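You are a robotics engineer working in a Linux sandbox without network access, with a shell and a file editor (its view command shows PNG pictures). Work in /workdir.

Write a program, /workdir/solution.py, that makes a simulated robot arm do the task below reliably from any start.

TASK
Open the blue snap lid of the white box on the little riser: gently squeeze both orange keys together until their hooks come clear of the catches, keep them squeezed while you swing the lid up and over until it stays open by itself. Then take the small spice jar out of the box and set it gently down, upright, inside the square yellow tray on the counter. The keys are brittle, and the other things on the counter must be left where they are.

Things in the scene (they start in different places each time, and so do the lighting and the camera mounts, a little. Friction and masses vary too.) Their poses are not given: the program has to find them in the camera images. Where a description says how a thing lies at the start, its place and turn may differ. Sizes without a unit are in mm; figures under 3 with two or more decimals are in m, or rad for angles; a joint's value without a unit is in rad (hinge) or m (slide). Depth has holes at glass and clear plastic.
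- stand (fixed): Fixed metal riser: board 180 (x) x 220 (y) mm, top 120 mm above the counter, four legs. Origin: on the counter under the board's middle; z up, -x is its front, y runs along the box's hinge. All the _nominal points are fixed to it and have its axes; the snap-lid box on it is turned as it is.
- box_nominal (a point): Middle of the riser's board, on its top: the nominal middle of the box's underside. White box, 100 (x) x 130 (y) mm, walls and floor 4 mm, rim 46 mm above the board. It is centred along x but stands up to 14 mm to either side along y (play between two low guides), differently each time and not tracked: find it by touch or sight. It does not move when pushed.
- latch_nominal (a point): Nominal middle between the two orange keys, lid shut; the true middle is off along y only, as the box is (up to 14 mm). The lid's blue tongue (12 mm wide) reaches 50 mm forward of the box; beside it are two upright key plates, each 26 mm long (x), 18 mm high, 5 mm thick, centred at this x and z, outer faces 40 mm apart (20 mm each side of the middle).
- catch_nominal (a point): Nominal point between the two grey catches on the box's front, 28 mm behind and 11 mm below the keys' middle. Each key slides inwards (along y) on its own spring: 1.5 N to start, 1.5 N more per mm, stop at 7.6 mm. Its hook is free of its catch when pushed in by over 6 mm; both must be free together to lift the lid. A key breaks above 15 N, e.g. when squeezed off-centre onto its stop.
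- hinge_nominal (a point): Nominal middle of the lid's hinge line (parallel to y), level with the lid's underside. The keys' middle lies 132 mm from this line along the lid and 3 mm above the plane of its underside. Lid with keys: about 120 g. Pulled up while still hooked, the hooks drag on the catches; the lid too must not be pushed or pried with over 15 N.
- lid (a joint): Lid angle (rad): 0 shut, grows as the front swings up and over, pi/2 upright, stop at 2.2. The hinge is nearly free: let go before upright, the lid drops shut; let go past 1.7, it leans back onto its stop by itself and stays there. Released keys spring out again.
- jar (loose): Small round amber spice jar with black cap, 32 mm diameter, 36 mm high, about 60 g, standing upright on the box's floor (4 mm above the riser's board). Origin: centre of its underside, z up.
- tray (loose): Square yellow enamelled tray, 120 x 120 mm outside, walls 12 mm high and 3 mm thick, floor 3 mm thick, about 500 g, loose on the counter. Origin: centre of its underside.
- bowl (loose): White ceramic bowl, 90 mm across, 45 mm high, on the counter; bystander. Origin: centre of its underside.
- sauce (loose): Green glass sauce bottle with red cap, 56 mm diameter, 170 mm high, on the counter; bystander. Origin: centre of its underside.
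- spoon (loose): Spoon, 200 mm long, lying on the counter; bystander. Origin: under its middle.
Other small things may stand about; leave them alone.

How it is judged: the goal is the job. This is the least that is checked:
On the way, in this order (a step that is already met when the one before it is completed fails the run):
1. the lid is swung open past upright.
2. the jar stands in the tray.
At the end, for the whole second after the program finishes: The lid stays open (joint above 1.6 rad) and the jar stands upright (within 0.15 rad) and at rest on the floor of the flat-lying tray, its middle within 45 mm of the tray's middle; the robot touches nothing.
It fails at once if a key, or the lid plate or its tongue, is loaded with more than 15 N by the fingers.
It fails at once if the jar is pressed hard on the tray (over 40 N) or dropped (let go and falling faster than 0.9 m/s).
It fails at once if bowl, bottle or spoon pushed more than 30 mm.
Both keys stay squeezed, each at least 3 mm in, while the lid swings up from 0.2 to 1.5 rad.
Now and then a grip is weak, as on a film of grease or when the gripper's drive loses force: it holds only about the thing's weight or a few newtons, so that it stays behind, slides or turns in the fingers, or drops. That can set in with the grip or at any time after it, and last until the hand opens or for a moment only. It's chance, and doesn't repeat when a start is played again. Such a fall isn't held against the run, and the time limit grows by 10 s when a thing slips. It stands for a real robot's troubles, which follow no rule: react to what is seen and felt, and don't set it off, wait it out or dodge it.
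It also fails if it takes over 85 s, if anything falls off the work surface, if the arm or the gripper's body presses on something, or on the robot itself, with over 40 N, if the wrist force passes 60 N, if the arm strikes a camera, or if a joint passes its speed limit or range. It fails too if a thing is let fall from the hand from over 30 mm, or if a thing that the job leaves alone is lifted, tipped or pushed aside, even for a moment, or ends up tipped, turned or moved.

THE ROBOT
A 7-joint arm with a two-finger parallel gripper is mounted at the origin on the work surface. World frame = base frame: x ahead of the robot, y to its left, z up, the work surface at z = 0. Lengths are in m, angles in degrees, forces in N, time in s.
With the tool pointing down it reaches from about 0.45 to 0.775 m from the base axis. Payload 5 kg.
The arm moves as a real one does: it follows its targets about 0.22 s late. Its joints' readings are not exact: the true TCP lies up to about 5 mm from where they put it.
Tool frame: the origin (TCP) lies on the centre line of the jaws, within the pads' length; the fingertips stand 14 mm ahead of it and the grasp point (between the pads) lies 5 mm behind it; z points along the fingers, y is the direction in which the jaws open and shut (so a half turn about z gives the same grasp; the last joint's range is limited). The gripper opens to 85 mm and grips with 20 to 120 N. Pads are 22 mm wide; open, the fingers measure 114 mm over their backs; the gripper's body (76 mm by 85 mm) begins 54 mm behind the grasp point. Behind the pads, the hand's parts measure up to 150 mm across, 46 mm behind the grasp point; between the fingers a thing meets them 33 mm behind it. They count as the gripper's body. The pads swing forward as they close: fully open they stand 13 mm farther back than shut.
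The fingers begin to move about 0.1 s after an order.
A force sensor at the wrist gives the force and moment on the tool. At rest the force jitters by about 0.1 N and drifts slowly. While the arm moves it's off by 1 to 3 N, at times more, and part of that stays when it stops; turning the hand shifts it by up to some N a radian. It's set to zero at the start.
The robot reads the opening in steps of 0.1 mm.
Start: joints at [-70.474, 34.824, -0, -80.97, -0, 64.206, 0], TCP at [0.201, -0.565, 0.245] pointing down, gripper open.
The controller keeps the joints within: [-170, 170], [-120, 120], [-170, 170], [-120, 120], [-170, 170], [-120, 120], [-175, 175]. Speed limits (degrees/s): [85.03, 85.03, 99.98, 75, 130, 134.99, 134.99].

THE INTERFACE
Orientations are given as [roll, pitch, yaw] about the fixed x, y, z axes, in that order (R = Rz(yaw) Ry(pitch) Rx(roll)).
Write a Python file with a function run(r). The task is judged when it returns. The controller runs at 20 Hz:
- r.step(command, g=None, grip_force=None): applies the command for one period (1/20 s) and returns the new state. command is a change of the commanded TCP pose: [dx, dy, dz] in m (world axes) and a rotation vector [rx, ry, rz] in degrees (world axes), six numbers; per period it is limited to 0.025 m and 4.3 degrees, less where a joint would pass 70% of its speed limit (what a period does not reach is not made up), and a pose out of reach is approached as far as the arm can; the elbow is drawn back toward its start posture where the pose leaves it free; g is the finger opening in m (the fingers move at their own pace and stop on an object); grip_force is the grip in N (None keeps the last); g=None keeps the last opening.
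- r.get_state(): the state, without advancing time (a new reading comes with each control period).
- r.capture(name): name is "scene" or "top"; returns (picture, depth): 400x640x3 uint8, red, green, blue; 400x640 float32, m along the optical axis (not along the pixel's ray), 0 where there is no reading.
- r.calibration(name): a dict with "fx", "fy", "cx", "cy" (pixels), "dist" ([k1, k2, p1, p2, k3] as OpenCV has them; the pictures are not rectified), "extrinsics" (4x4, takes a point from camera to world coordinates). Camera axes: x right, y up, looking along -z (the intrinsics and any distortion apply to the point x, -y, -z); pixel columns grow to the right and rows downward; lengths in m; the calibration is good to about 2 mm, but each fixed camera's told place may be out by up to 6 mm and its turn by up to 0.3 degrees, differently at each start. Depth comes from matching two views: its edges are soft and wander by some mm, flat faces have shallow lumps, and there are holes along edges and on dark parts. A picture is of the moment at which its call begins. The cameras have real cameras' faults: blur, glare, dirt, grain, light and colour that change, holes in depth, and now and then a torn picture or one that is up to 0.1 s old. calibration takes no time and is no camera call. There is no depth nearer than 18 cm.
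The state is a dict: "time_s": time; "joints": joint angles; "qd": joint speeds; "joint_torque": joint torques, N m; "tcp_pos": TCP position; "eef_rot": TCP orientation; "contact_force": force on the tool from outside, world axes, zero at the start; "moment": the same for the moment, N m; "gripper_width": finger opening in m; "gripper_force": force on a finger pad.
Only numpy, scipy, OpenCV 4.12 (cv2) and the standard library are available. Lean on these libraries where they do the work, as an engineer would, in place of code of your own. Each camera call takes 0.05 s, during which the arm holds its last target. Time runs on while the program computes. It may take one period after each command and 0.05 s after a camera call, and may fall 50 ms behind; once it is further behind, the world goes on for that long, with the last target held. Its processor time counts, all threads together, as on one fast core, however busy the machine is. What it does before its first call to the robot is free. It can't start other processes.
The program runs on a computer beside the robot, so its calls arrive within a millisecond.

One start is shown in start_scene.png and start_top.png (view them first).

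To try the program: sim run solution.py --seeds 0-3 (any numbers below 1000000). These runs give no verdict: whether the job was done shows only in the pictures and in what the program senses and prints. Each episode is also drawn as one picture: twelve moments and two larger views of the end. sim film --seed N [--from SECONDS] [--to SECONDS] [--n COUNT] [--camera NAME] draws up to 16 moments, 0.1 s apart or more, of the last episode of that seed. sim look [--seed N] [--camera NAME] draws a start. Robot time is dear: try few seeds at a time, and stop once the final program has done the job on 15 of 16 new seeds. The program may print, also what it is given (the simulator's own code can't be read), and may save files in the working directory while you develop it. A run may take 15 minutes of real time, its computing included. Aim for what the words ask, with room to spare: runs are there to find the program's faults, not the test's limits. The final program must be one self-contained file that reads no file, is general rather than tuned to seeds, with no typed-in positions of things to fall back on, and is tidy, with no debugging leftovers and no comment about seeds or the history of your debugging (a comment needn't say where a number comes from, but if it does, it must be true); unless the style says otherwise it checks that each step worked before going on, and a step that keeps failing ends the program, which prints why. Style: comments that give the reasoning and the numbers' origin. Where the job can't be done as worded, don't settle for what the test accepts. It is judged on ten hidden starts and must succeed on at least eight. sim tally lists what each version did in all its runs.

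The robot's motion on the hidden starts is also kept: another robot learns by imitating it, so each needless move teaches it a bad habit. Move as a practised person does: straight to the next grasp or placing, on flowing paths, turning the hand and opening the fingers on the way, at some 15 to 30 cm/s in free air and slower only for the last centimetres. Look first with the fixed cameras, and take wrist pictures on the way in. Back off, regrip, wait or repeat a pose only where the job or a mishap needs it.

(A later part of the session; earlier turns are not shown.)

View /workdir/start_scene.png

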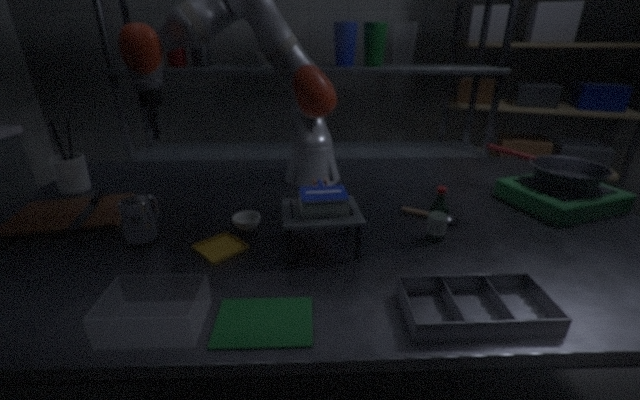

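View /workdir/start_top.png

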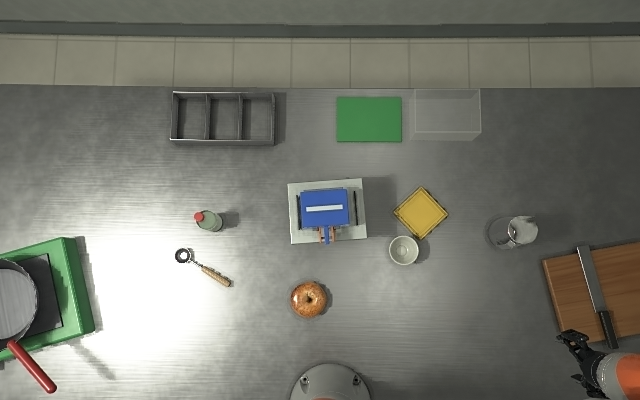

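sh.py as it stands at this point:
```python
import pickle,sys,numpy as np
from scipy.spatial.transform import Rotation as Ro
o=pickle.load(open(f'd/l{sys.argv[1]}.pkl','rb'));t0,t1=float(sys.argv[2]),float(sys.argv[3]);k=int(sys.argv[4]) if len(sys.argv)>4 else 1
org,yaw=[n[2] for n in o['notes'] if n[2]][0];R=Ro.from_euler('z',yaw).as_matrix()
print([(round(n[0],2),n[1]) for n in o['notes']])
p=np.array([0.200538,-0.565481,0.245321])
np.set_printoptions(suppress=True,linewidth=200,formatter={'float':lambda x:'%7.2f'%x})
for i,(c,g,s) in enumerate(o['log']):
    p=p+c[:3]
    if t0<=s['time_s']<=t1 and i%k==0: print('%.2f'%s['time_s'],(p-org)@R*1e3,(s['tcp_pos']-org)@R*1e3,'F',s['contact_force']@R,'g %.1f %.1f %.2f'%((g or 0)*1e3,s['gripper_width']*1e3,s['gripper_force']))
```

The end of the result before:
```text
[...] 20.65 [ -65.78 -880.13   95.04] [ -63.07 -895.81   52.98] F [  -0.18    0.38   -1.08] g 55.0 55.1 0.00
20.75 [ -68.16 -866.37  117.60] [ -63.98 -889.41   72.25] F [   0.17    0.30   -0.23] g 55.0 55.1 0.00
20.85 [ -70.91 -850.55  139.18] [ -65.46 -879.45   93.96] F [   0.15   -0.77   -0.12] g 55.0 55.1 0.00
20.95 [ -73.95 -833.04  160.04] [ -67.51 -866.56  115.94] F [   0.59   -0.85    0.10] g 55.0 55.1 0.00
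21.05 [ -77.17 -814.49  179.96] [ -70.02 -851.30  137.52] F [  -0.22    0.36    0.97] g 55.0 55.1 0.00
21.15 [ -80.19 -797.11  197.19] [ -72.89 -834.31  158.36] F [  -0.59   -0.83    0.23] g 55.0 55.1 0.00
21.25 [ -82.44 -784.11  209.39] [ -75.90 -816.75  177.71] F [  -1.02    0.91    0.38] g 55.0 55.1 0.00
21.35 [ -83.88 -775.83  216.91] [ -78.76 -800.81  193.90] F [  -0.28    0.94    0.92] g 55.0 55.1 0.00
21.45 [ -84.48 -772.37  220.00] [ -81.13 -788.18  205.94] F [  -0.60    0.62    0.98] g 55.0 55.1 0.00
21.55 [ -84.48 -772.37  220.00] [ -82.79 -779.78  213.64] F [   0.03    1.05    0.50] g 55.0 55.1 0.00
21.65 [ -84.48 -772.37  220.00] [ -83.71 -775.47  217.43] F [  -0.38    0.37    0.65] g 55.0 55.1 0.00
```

```bash
cd /workdir; cat > vj.py <<'E'
import pickle,sys,cv2,numpy as np,solution as S
class F:
    def __init__(s,o): s.o=o;s.i=-1
    def calibration(s,n): return s.o[n]
    def capture(s,n): s.i+=1; return s.o['caps'][s.i][2]
cols=[]
for k in sys.argv[1:]:
    o=pickle.load(open(f'd/l{k}.pkl','rb'));cam=S.Camera(F(o),'top');im,d=cam.look();cam.register(d);P=cam.points(d);b=S.find_box(cam,im,P)
    im,d=cam.look(1);P=cam.points(d)
    u,v=np.meshgrid(np.arange(.09,-.09,-.0004),np.arange(.09,-.09,-.0004),indexing='ij');G=b.world(np.dstack([u,v,0*u+.16]))
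    t=cam.sample(im,G);t=np.clip(t/np.percentile(t,99)*255,0,255)[...,::-1].astype('u1')
    z=cam.sample(np.nan_to_num(P[...,2]),G);z=cv2.applyColorMap(np.clip((z-.11)/.07*255,0,255).astype('u1'),cv2.COLORMAP_TURBO)
    cols.append(np.vstack([t,z]))
cv2.imwrite('a.png',np.hstack(cols))
E
python3 vj.py 37847 39734 38449 37630
```

View /workdir/a.png

View /workdir/pics/film_15_5.png

```bash
cd /workdir; python3 sh.py 38449 5.3 19 2 | cut -c1-130
```

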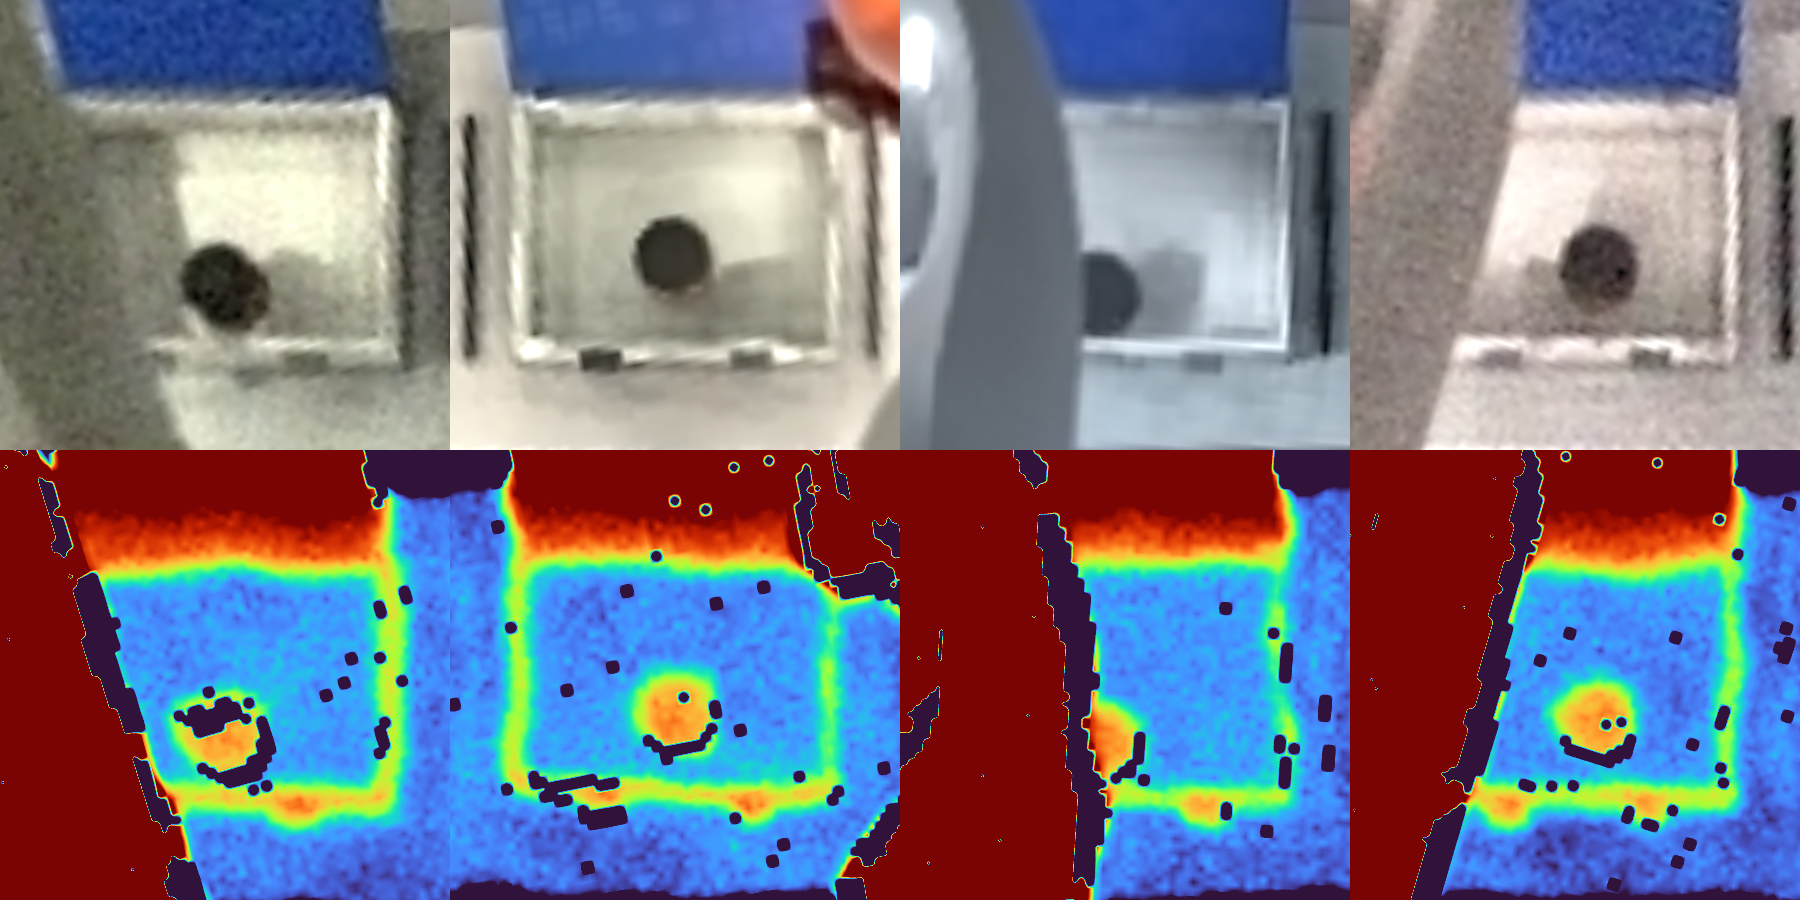

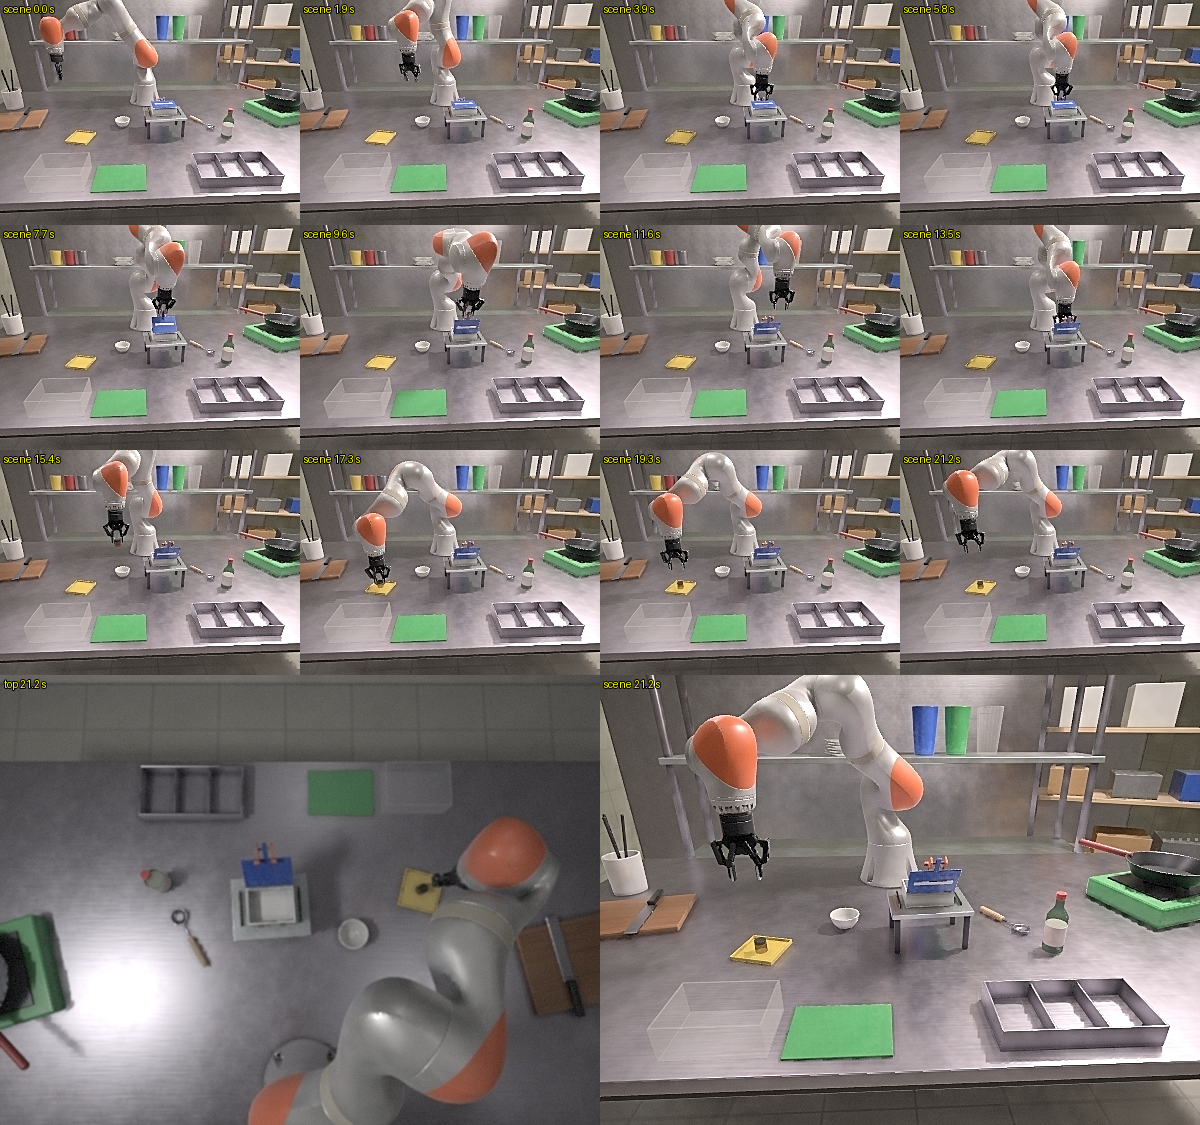

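```text
[(0.15, 'box'), (3.85, 'squeeze'), (5.9, 'swing'), (10.0, 'open'), (13.25, 'grip'), (13.85, 'carry'), (17.35, 'touch'), (18.2, 're
5.30 [ -82.04   -0.25  168.65] [ -82.15   -0.19  168.18] F [  -0.68   -1.05   -0.56] g 32.0 34.1 5.14
5.40 [ -82.03   -0.28  168.82] [ -82.15   -0.23  168.39] F [  -0.96   -0.99   -0.90] g 30.0 32.2 6.43
5.50 [ -82.02   -0.32  168.97] [ -82.15   -0.27  168.58] F [  -0.85   -0.94   -0.59] g 28.0 30.1 7.71
5.60 [ -82.01   -0.36  169.10] [ -82.15   -0.30  168.75] F [  -0.89   -1.05   -0.78] g 26.0 28.2 9.00
5.70 [ -82.02   -0.38  169.17] [ -82.15   -0.34  168.90] F [  -1.05   -1.06   -0.85] g 24.8 26.3 10.29
5.80 [ -82.02   -0.40  169.22] [ -82.15   -0.36  169.01] F [  -1.10   -0.96   -0.67] g 23.8 25.0 11.07
5.90 [ -82.04   -0.46  169.21] [ -82.16   -0.39  169.10] F [  -1.15   -0.97   -0.74] g 23.8 24.1 11.73
6.00 [ -82.03   -0.46  169.43] [ -82.16   -0.42  169.14] F [  -1.17   -0.88   -0.67] g 23.8 24.0 11.75
6.10 [ -82.01   -0.46  170.25] [ -82.16   -0.44  169.24] F [  -1.16   -0.56   -0.72] g 23.8 24.0 11.74
6.20 [ -81.95   -0.45  171.82] [ -82.16   -0.46  169.64] F [  -1.35   -0.74   -0.92] g 23.8 24.0 11.74
6.30 [ -81.83   -0.44  174.18] [ -82.15   -0.47  170.55] F [  -1.59   -0.58   -1.05] g 23.8 24.0 11.74
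6.40 [ -81.60   -0.43  177.37] [ -82.10   -0.48  172.11] F [  -1.74   -0.25   -1.17] g 23.8 24.0 11.75
6.50 [ -81.22   -0.40  181.38] [ -82.00   -0.49  174.42] F [  -1.55   -0.54   -1.18] g 23.8 24.0 11.75
6.60 [ -80.61   -0.39  186.21] [ -81.80   -0.48  177.51] F [  -2.77   -0.38   -1.62] g 23.8 24.0 11.76
6.70 [ -79.69   -0.37  191.82] [ -81.44   -0.49  181.40] F [  -3.41   -0.27   -0.83] g 23.9 24.0 11.77
6.80 [ -78.39   -0.37  198.17] [ -80.84   -0.48  186.10] F [  -4.33   -0.95   -1.48] g 24.9 24.0 11.78
6.90 [ -76.57   -0.36  205.17] [ -79.91   -0.47  191.60] F [  -4.50   -0.61   -1.70] g 26.5 24.9 11.16
7.00 [ -74.13   -0.34  212.74] [ -78.54   -0.46  197.84] F [  -3.96   -0.68   -0.93] g 27.7 26.5 10.13
7.10 [ -70.95   -0.34  220.76] [ -76.63   -0.44  204.74] F [  -4.02   -1.08   -0.52] g 27.8 27.7 9.35
7.20 [ -66.98   -0.35  229.09] [ -74.10   -0.43  212.20] F [  -3.97   -0.52   -0.16] g 27.8 27.8 9.30
7.30 [ -62.10   -0.37  237.58] [ -70.84   -0.42  220.12] F [  -2.83   -1.23   -0.45] g 27.8 27.8 9.29
7.40 [ -56.26   -0.39  246.04] [ -66.80   -0.41  228.35] F [  -1.88   -2.25   -0.33] g 27.8 27.8 9.28
7.50 [ -49.48   -0.47  254.32] [ -61.89   -0.42  236.73] F [  -0.88   -1.37   -0.44] g 27.8 27.8 9.28
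7.60 [ -41.80   -0.50  262.26] [ -56.09   -0.45  245.10] F [  -1.88   -1.39   -0.75] g 27.8 27.8 9.28
7.70 [ -33.27   -0.54  269.69] [ -49.37   -0.49  253.32] F [  -1.71   -1.75   -0.47] g 27.8 27.8 9.28
7.80 [ -23.97   -0.57  276.48] [ -41.75   -0.52  261.20] F [  -1.53   -1.10    0.12] g 27.8 27.8 9.28
7.90 [ -14.03   -0.61  282.47] [ -33.30   -0.55  268.60] F [  -0.73   -0.96   -0.23] g 27.8 27.8 9.28
8.00 [  -3.58   -0.62  287.58] [ -24.11   -0.58  275.31] F [  -0.35   -1.02   -1.42] g 27.8 27.8 9.28
8.10 [   7.20   -0.64  291.71] [ -14.26   -0.61  281.35] F [  -0.77   -0.99   -1.09] g 27.8 27.8 9.28
8.20 [  18.13   -0.67  294.86] [  -3.95   -0.63  286.50] F [  -0.93   -1.15   -1.44] g 27.8 27.8 9.28
8.30 [  29.03   -0.67  297.00] [   6.71   -0.65  290.70] F [  -0.33   -0.90   -0.91] g 27.8 27.8 9.29
8.40 [  39.70   -0.68  298.19] [  17.51   -0.67  293.93] F [  -0.34   -1.02   -2.10] g 27.8 27.8 9.29
8.50 [  49.95   -0.69  298.47] [  28.29   -0.69  296.18] F [  -0.60   -1.12   -1.39] g 27.8 27.8 9.28
8.60 [  59.62   -0.70  298.03] [  38.84   -0.71  297.49] F [  -0.52   -0.57   -1.09] g 27.8 27.8 9.28
8.70 [  68.53   -0.70  296.99] [  48.99   -0.72  297.93] F [   0.25   -1.86   -1.75] g 27.8 27.8 9.28
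8.80 [  76.57   -0.75  295.50] [  58.57   -0.74  297.63] F [  -0.26   -0.97   -1.72] g 27.8 27.8 9.28
8.90 [  83.60   -0.79  293.76] [  67.41   -0.77  296.72] F [  -0.51   -1.48   -1.94] g 27.8 27.8 9.27
9.00 [  89.54   -0.81  291.94] [  75.39   -0.80  295.36] F [  -1.06   -1.58   -2.09] g 27.8 27.8 9.27
9.10 [  94.29   -0.85  290.24] [  82.40   -0.84  293.76] F [  -1.64   -1.42   -1.90] g 27.8 27.8 9.27
9.20 [  97.79   -0.89  288.87] [  88.32   -0.87  292.08] F [  -0.51   -1.54   -1.16] g 27.8 27.8 9.28
9.30 [  99.96   -0.93  287.98] [  93.07   -0.90  290.46] F [  -0.84   -1.45   -1.23] g 27.8 27.8 9.28
9.40 [ 100.71   -0.96  287.65] [  96.58   -0.94  289.14] F [  -0.74   -1.15   -2.08] g 27.8 27.8 9.27
9.50 [ 100.68   -0.98  287.59] [  98.77   -0.97  288.25] F [  -1.09   -1.59   -2.12] g 27.8 27.8 9.27
9.60 [ 100.65   -1.02  287.52] [  99.84   -1.00  287.80] F [  -1.02   -1.51   -1.64] g 27.8 27.8 9.27
9.70 [ 100.65   -1.02  287.52] [ 100.28   -1.02  287.60] F [  -0.89   -1.08   -1.43] g 35.8 27.8 9.28
9.80 [ 100.65   -1.02  287.52] [ 100.36   -1.03  287.21] F [  -2.90   -1.08   -7.58] g 43.8 35.5 4.17
9.90 [ 100.65   -1.02  287.52] [ 100.57   -1.04  287.44] F [   0.26   -0.34    0.49] g 51.8 43.4 0.00
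10.00 [ 100.65   -1.02  287.52] [ 100.63   -1.02  287.52] F [   0.30   -0.53    0.24] g 59.8 51.4 0.00
10.10 [  97.23   -0.47  290.22] [ 100.58   -1.02  287.56] F [   0.56   -0.44    0.09] g 54.0 59.5 0.00
10.20 [  88.44    3.51  293.87] [  99.26   -0.79  288.42] F [   1.19   -0.75   -0.32] g 54.0 54.0 0.00
10.30 [  79.85    8.98  295.41] [  95.00    0.85  290.70] F [   1.07   -1.06   -0.63] g 54.0 54.0 0.00
10.40 [  72.13   14.58  295.90] [  88.38    4.46  293.11] F [   0.28   -0.81    0.21] g 54.0 54.0 0.00
10.50 [  64.82   20.27  295.86] [  80.99    9.22  294.73] F [   0.46   -0.06    0.31] g 54.0 54.0 0.00
10.60 [  57.66   26.11  295.47] [  73.54   14.54  295.51] F [   0.11   -0.50    0.20] g 54.0 54.0 0.00
10.70 [  50.49   32.18  294.81] [  66.21   20.16  295.67] F [  -0.19   -0.88    0.26] g 54.0 54.0 0.00
10.80 [  43.11   38.60  293.90] [  58.95   26.00  295.39] F [   0.78   -0.45    0.22] g 54.0 54.0 0.00
10.90 [  35.29   45.58  292.72] [  51.65   32.12  294.77] F [  -0.54   -0.66    0.37] g 54.0 54.0 0.00
11.00 [  26.61   53.47  291.21] [  44.13   38.62  293.86] F [   0.32   -0.65    0.34] g 54.0 54.0 0.00
11.10 [  16.10   63.22  289.12] [  36.12   45.75  292.66] F [   0.42   -0.44    0.05] g 54.0 54.0 0.00
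11.20 [   1.78   76.80  285.92] [  27.02   54.09  291.06] F [   0.56   -1.04    0.41] g 54.0 54.0 0.00
11.30 [ -10.75   88.89  282.84] [  15.75   64.57  288.87] F [  -0.67   -0.04   -0.16] g 54.0 54.0 0.00
11.40 [ -18.48   96.44  280.83] [   3.25   76.39  286.16] F [  -1.07    0.01   -0.40] g 54.0 54.0 0.00
11.50 [ -21.58   99.48  280.00] [  -7.58   86.62  283.57] F [  -1.39    0.42   -0.50] g 54.0 54.0 0.00
11.60 [ -21.58   99.48  280.00] [ -15.02   93.56  281.71] F [  -1.09    0.81   -0.01] g 54.0 54.0 0.00
11.75 [ -21.68   98.04  279.68] [ -19.80   97.96  280.50] F [  -1.11   -0.63   -0.34] g 54.0 54.0 0.00
11.85 [ -22.21   90.47  277.85] [ -20.93   98.37  280.07] F [  -0.60   -0.11    0.31] g 54.0 54.0 0.00
11.95 [ -23.20   76.52  273.70] [ -21.62   95.37  279.09] F [  -0.42    0.43   -0.07] g 54.0 54.0 0.00
12.05 [ -24.59   56.88  265.49] [ -22.21   87.43  276.82] F [   0.06    0.94    0.57] g 54.0 54.0 0.00
12.15 [ -26.14   34.87  250.16] [ -23.01   73.91  271.92] F [  -0.15    0.46    1.86] g 54.0 54.0 0.00
12.25 [ -27.26   18.97  228.07] [ -23.96   55.99  262.45] F [   0.38   -0.43    1.61] g 54.0 54.0 0.00
12.35 [ -27.76   12.01  206.41] [ -24.99   37.98  247.11] F [   0.14   -0.95    1.24] g 54.0 54.0 0.00
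12.45 [ -27.92    9.65  189.57] [ -25.97   24.41  228.01] F [  -0.22   -2.01   -0.34] g 54.0 54.0 0.00
12.55 [ -27.98    8.88  176.92] [ -26.76   16.30  209.21] F [  -0.35   -1.68   -1.24] g 54.0 54.0 0.00
12.65 [ -28.00    8.63  167.49] [ -27.29   12.10  193.08] F [  -0.09   -1.42   -0.82] g 54.0 54.0 0.00
12.75 [ -28.00    8.56  160.47] [ -27.62   10.09  180.15] F [  -0.03   -0.62   -0.64] g 54.0 54.0 0.00
12.85 [ -28.00    8.55  155.24] [ -27.80    9.19  170.15] F [   0.07   -0.64   -0.39] g 54.0 54.0 0.00
12.95 [ -28.00    8.54  151.35] [ -27.89    8.81  162.58] F [  -0.24   -0.91   -0.59] g 54.0 54.0 0.00
13.05 [ -28.00    8.54  150.00] [ -27.96    8.66  156.85] F [  -0.31   -0.39   -0.52] g 54.0 54.0 0.00
13.15 [ -28.00    8.54  150.00] [ -28.02    8.61  153.06] F [  -0.53   -0.52   -0.75] g 54.0 54.0 0.00
13.25 [ -28.00    8.54  150.00] [ -28.02    8.56  151.25] F [  -0.21   -0.66   -0.30] g 54.0 54.0 0.00
13.35 [ -28.00    8.54  150.00] [ -28.02    8.55  150.49] F [   0.01   -0.64   -0.15] g 46.0 54.0 0.00
13.45 [ -28.00    8.54  150.00] [ -28.01    8.54  150.19] F [  -0.06   -0.77   -0.15] g 38.0 46.2 0.00
13.55 [ -28.00    8.54  150.00] [ -28.00    8.54  150.07] F [  -0.18   -0.74   -0.22] g 30.0 38.2 0.00
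13.65 [ -28.00    8.54  150.00] [ -27.95    8.56  150.11] F [  -1.10   -0.84    5.94] g 22.0 31.3 19.89
13.75 [ -28.00    8.54  150.00] [ -27.95    8.56  150.11] F [  -0.93   -0.79    4.73] g 20.0 31.3 19.74
13.85 [ -28.00    8.54  150.00] [ -27.94    8.56  150.11] F [  -1.14   -0.69    4.89] g 20.0 31.3 19.75
13.95 [ -28.00    8.54  155.96] [ -27.99    8.56  150.22] F [  -0.07   -0.89   -1.11] g 20.0 31.3 19.90
14.05 [ -27.99    8.44  168.40] [ -28.09    8.53  152.35] F [  -0.05   -0.94   -1.70] g 20.0 31.3 19.90
14.15 [ -27.87    7.42  187.77] [ -28.08    8.47  159.02] F [  -0.66   -0.50   -1.37] g 20.0 31.3 19.90
14.25 [ -27.08    0.88  212.85] [ -27.90    8.05  171.54] F [   0.47   -0.22   -2.23] g 20.0 31.3 19.90
14.35 [ -24.78  -18.12  232.55] [ -27.27    5.27  189.96] F [  -0.15    0.66   -1.68] g 20.0 31.3 19.90
14.45 [ -21.70  -43.67  243.02] [ -25.73   -4.19  210.33] F [  -0.02    1.35    0.66] g 20.0 31.3 19.90
14.55 [ -18.44  -70.65  249.07] [ -23.37  -21.57  226.99] F [  -0.51    0.18    1.32] g 20.0 31.3 19.90
14.65 [ -15.13  -98.02  253.08] [ -20.54  -44.19  238.54] F [   0.27    0.31    0.75] g 20.0 31.3 19.90
14.75 [ -11.81 -125.55  255.83] [ -17.43  -69.48  246.17] F [   0.09    0.24    0.17] g 20.0 31.3 19.90
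14.85 [  -8.48 -153.15  257.58] [ -14.20  -96.03  251.23] F [  -0.11   -1.08    0.36] g 20.0 31.3 19.90
14.95 [  -5.14 -180.80  258.46] [ -10.90 -123.15  254.57] F [   0.19   -0.50   -0.44] g 20.0 31.3 19.90
15.05 [  -1.80 -208.46  258.46] [  -7.58 -150.56  256.62] F [  -0.23    0.50   -0.10] g 20.0 31.3 19.90
15.15 [   1.54 -236.10  257.56] [  -4.23 -178.09  257.76] F [   0.23    0.06    0.06] g 20.0 31.3 19.90
15.25 [   4.87 -263.70  255.67] [  -0.89 -205.69  257.91] F [  -1.15   -0.52    0.27] g 20.0 31.3 19.90
15.35 [   8.19 -291.19  252.62] [   2.45 -233.30  257.11] F [  -0.06   -0.61   -1.13] g 20.0 31.3 19.90
15.45 [  11.48 -318.50  248.19] [   5.80 -260.87  255.28] F [  -0.21   -0.90   -0.12] g 20.0 31.3 19.90
15.55 [  14.74 -345.46  241.99] [   9.12 -288.34  252.27] F [  -0.70   -0.18   -0.77] g 20.0 31.3 19.90
15.65 [  17.91 -371.75  233.38] [  12.42 -315.62  247.82] F [   0.08   -1.49    0.10] g 20.0 31.3 19.90
15.75 [  20.92 -396.63  221.28] [  15.66 -342.50  241.50] F [  -0.42   -0.30   -0.47] g 20.0 31.3 19.90
15.85 [  23.59 -418.74  204.64] [  18.81 -368.53  232.61] F [   0.56   -1.75    0.02] g 20.0 31.3 19.90
15.95 [  25.74 -436.57  183.42] [  21.68 -393.02  220.23] F [  -0.75   -0.95    0.05] g 20.0 31.3 19.90
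16.05 [  27.27 -449.26  158.72] [  24.15 -414.63  203.70] F [  -0.34   -1.50    0.35] g 20.0 31.3 19.90
16.15 [  28.23 -457.20  132.07] [  26.12 -432.26  183.12] F [   0.15   -2.35    0.91] g 20.0 31.3 19.90
16.25 [  28.72 -461.29  106.62] [  27.55 -445.35  159.36] F [  -0.40   -2.30    0.06] g 20.0 31.3 19.90
16.35 [  28.92 -462.91   87.25] [  28.43 -454.04  134.25] F [  -0.32   -1.44    0.15] g 20.0 31.3 19.90
16.45 [  29.00 -463.54   72.83] [  28.84 -459.05  111.09] F [   0.58   -1.10   -1.19] g 20.0 31.3 19.90
16.55 [  29.03 -463.79   62.11] [  29.00 -461.66   91.86] F [  -0.26   -1.06   -2.05] g 20.0 31.3 19.90
16.65 [  29.04 -463.89   54.19] [  29.05 -462.92   76.81] F [  -0.75   -0.51   -0.76] g 20.0 31.3 19.90
16.75 [  29.04 -463.92   48.28] [  29.04 -463.49   65.26] F [  -0.65   -0.98   -0.40] g 20.0 31.3 19.90
16.85 [  29.04 -463.94   43.93] [  29.03 -463.73   56.57] F [  -0.33   -0.62   -0.90] g 20.0 31.3 19.90
16.95 [  29.04 -463.94   40.67] [  29.02 -463.84   50.10] F [  -0.25   -0.75   -0.67] g 20.0 31.3 19.90
17.05 [  29.04 -463.94   38.31] [  29.01 -463.89   45.28] F [  -0.20   -0.82   -0.65] g 20.0 31.3 19.90
17.15 [  29.04 -463.94   36.63] [  29.02 -463.91   41.71] F [   0.25   -0.98   -0.26] g 20.0 31.3 19.89
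17.25 [  29.04 -463.94   35.31] [  29.01 -463.92   39.06] F [   0.18   -0.44   -0.23] g 20.0 31.3 19.90
17.35 [  29.04 -463.94   34.00] [  29.02 -463.92   37.13] F [  -0.24   -0.50   -0.39] g 20.0 31.3 19.90
17.45 [  29.04 -463.94   33.22] [  29.02 -463.93   35.58] F [  -0.31   -0.63   -0.59] g 20.0 31.3 19.90
17.55 [  29.04 -463.94   32.43] [  29.02 -463.93   34.36] F [  -0.36   -0.74   -0.24] g 20.0 31.3 19.90
17.65 [  29.04 -463.94   31.64] [  29.02 -463.93   33.38] F [  -0.58   -0.61   -0.71] g 20.0 31.3 19.89
17.75 [  29.04 -463.94   30.85] [  29.02 -463.93   32.52] F [   0.01   -0.57   -1.01] g 20.0 31.3 19.90
17.85 [  29.04 -463.94   30.06] [  29.03 -463.93   31.70] F [  -0.35   -0.81   -0.63] g 20.0 31.3 19.90
17.95 [  29.04 -463.94   29.27] [  29.03 -463.93   30.90] F [   0.05   -0.80   -0.63] g 20.0 31.3 19.90
18.05 [  29.04 -463.94   28.48] [  29.03 -463.93   30.11] F [   0.14   -0.51   -0.32] g 20.0 31.3 19.89
18.15 [  29.04 -463.94   27.69] [  29.07 -463.94   29.40] F [  -1.51    0.17   10.20] g 20.0 31.3 20.81
18.25 [  29.07 -463.94   29.40] [  29.33 -464.14   29.29] F [  -2.79    1.14   18.76] g 20.0 31.3 21.61
18.35 [  29.07 -463.94   29.40] [  29.31 -464.13   29.41] F [  -0.95   -0.07    9.43] g 55.0 31.3 20.76
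18.45 [  29.07 -463.94   29.40] [  29.15 -464.01   29.32] F [  -0.34   -0.67   -0.06] g 55.0 37.1 0.00
18.55 [  29.07 -463.94   29.40] [  29.07 -463.94   29.31] F [  -0.10   -0.55   -0.09] g 55.0 51.9 0.00
18.65 [  29.06 -463.95   33.76] [  29.05 -463.93   29.44] F [  -0.24   -0.76   -0.17] g 55.0 54.9 0.00
18.75 [  28.99 -464.04   44.40] [  28.99 -463.89   31.03] F [  -0.03   -0.82   -1.05] g 55.0 55.1 0.00
18.85 [  28.74 -464.37   61.44] [  28.94 -463.90   36.50] F [  -0.07   -0.39   -1.16] g 55.0 55.1 0.00
18.95 [  28.14 -465.15   84.86] [  28.87 -464.07   47.29] F [   0.12   -0.02   -1.48] g 55.0 55.1 0.00
```

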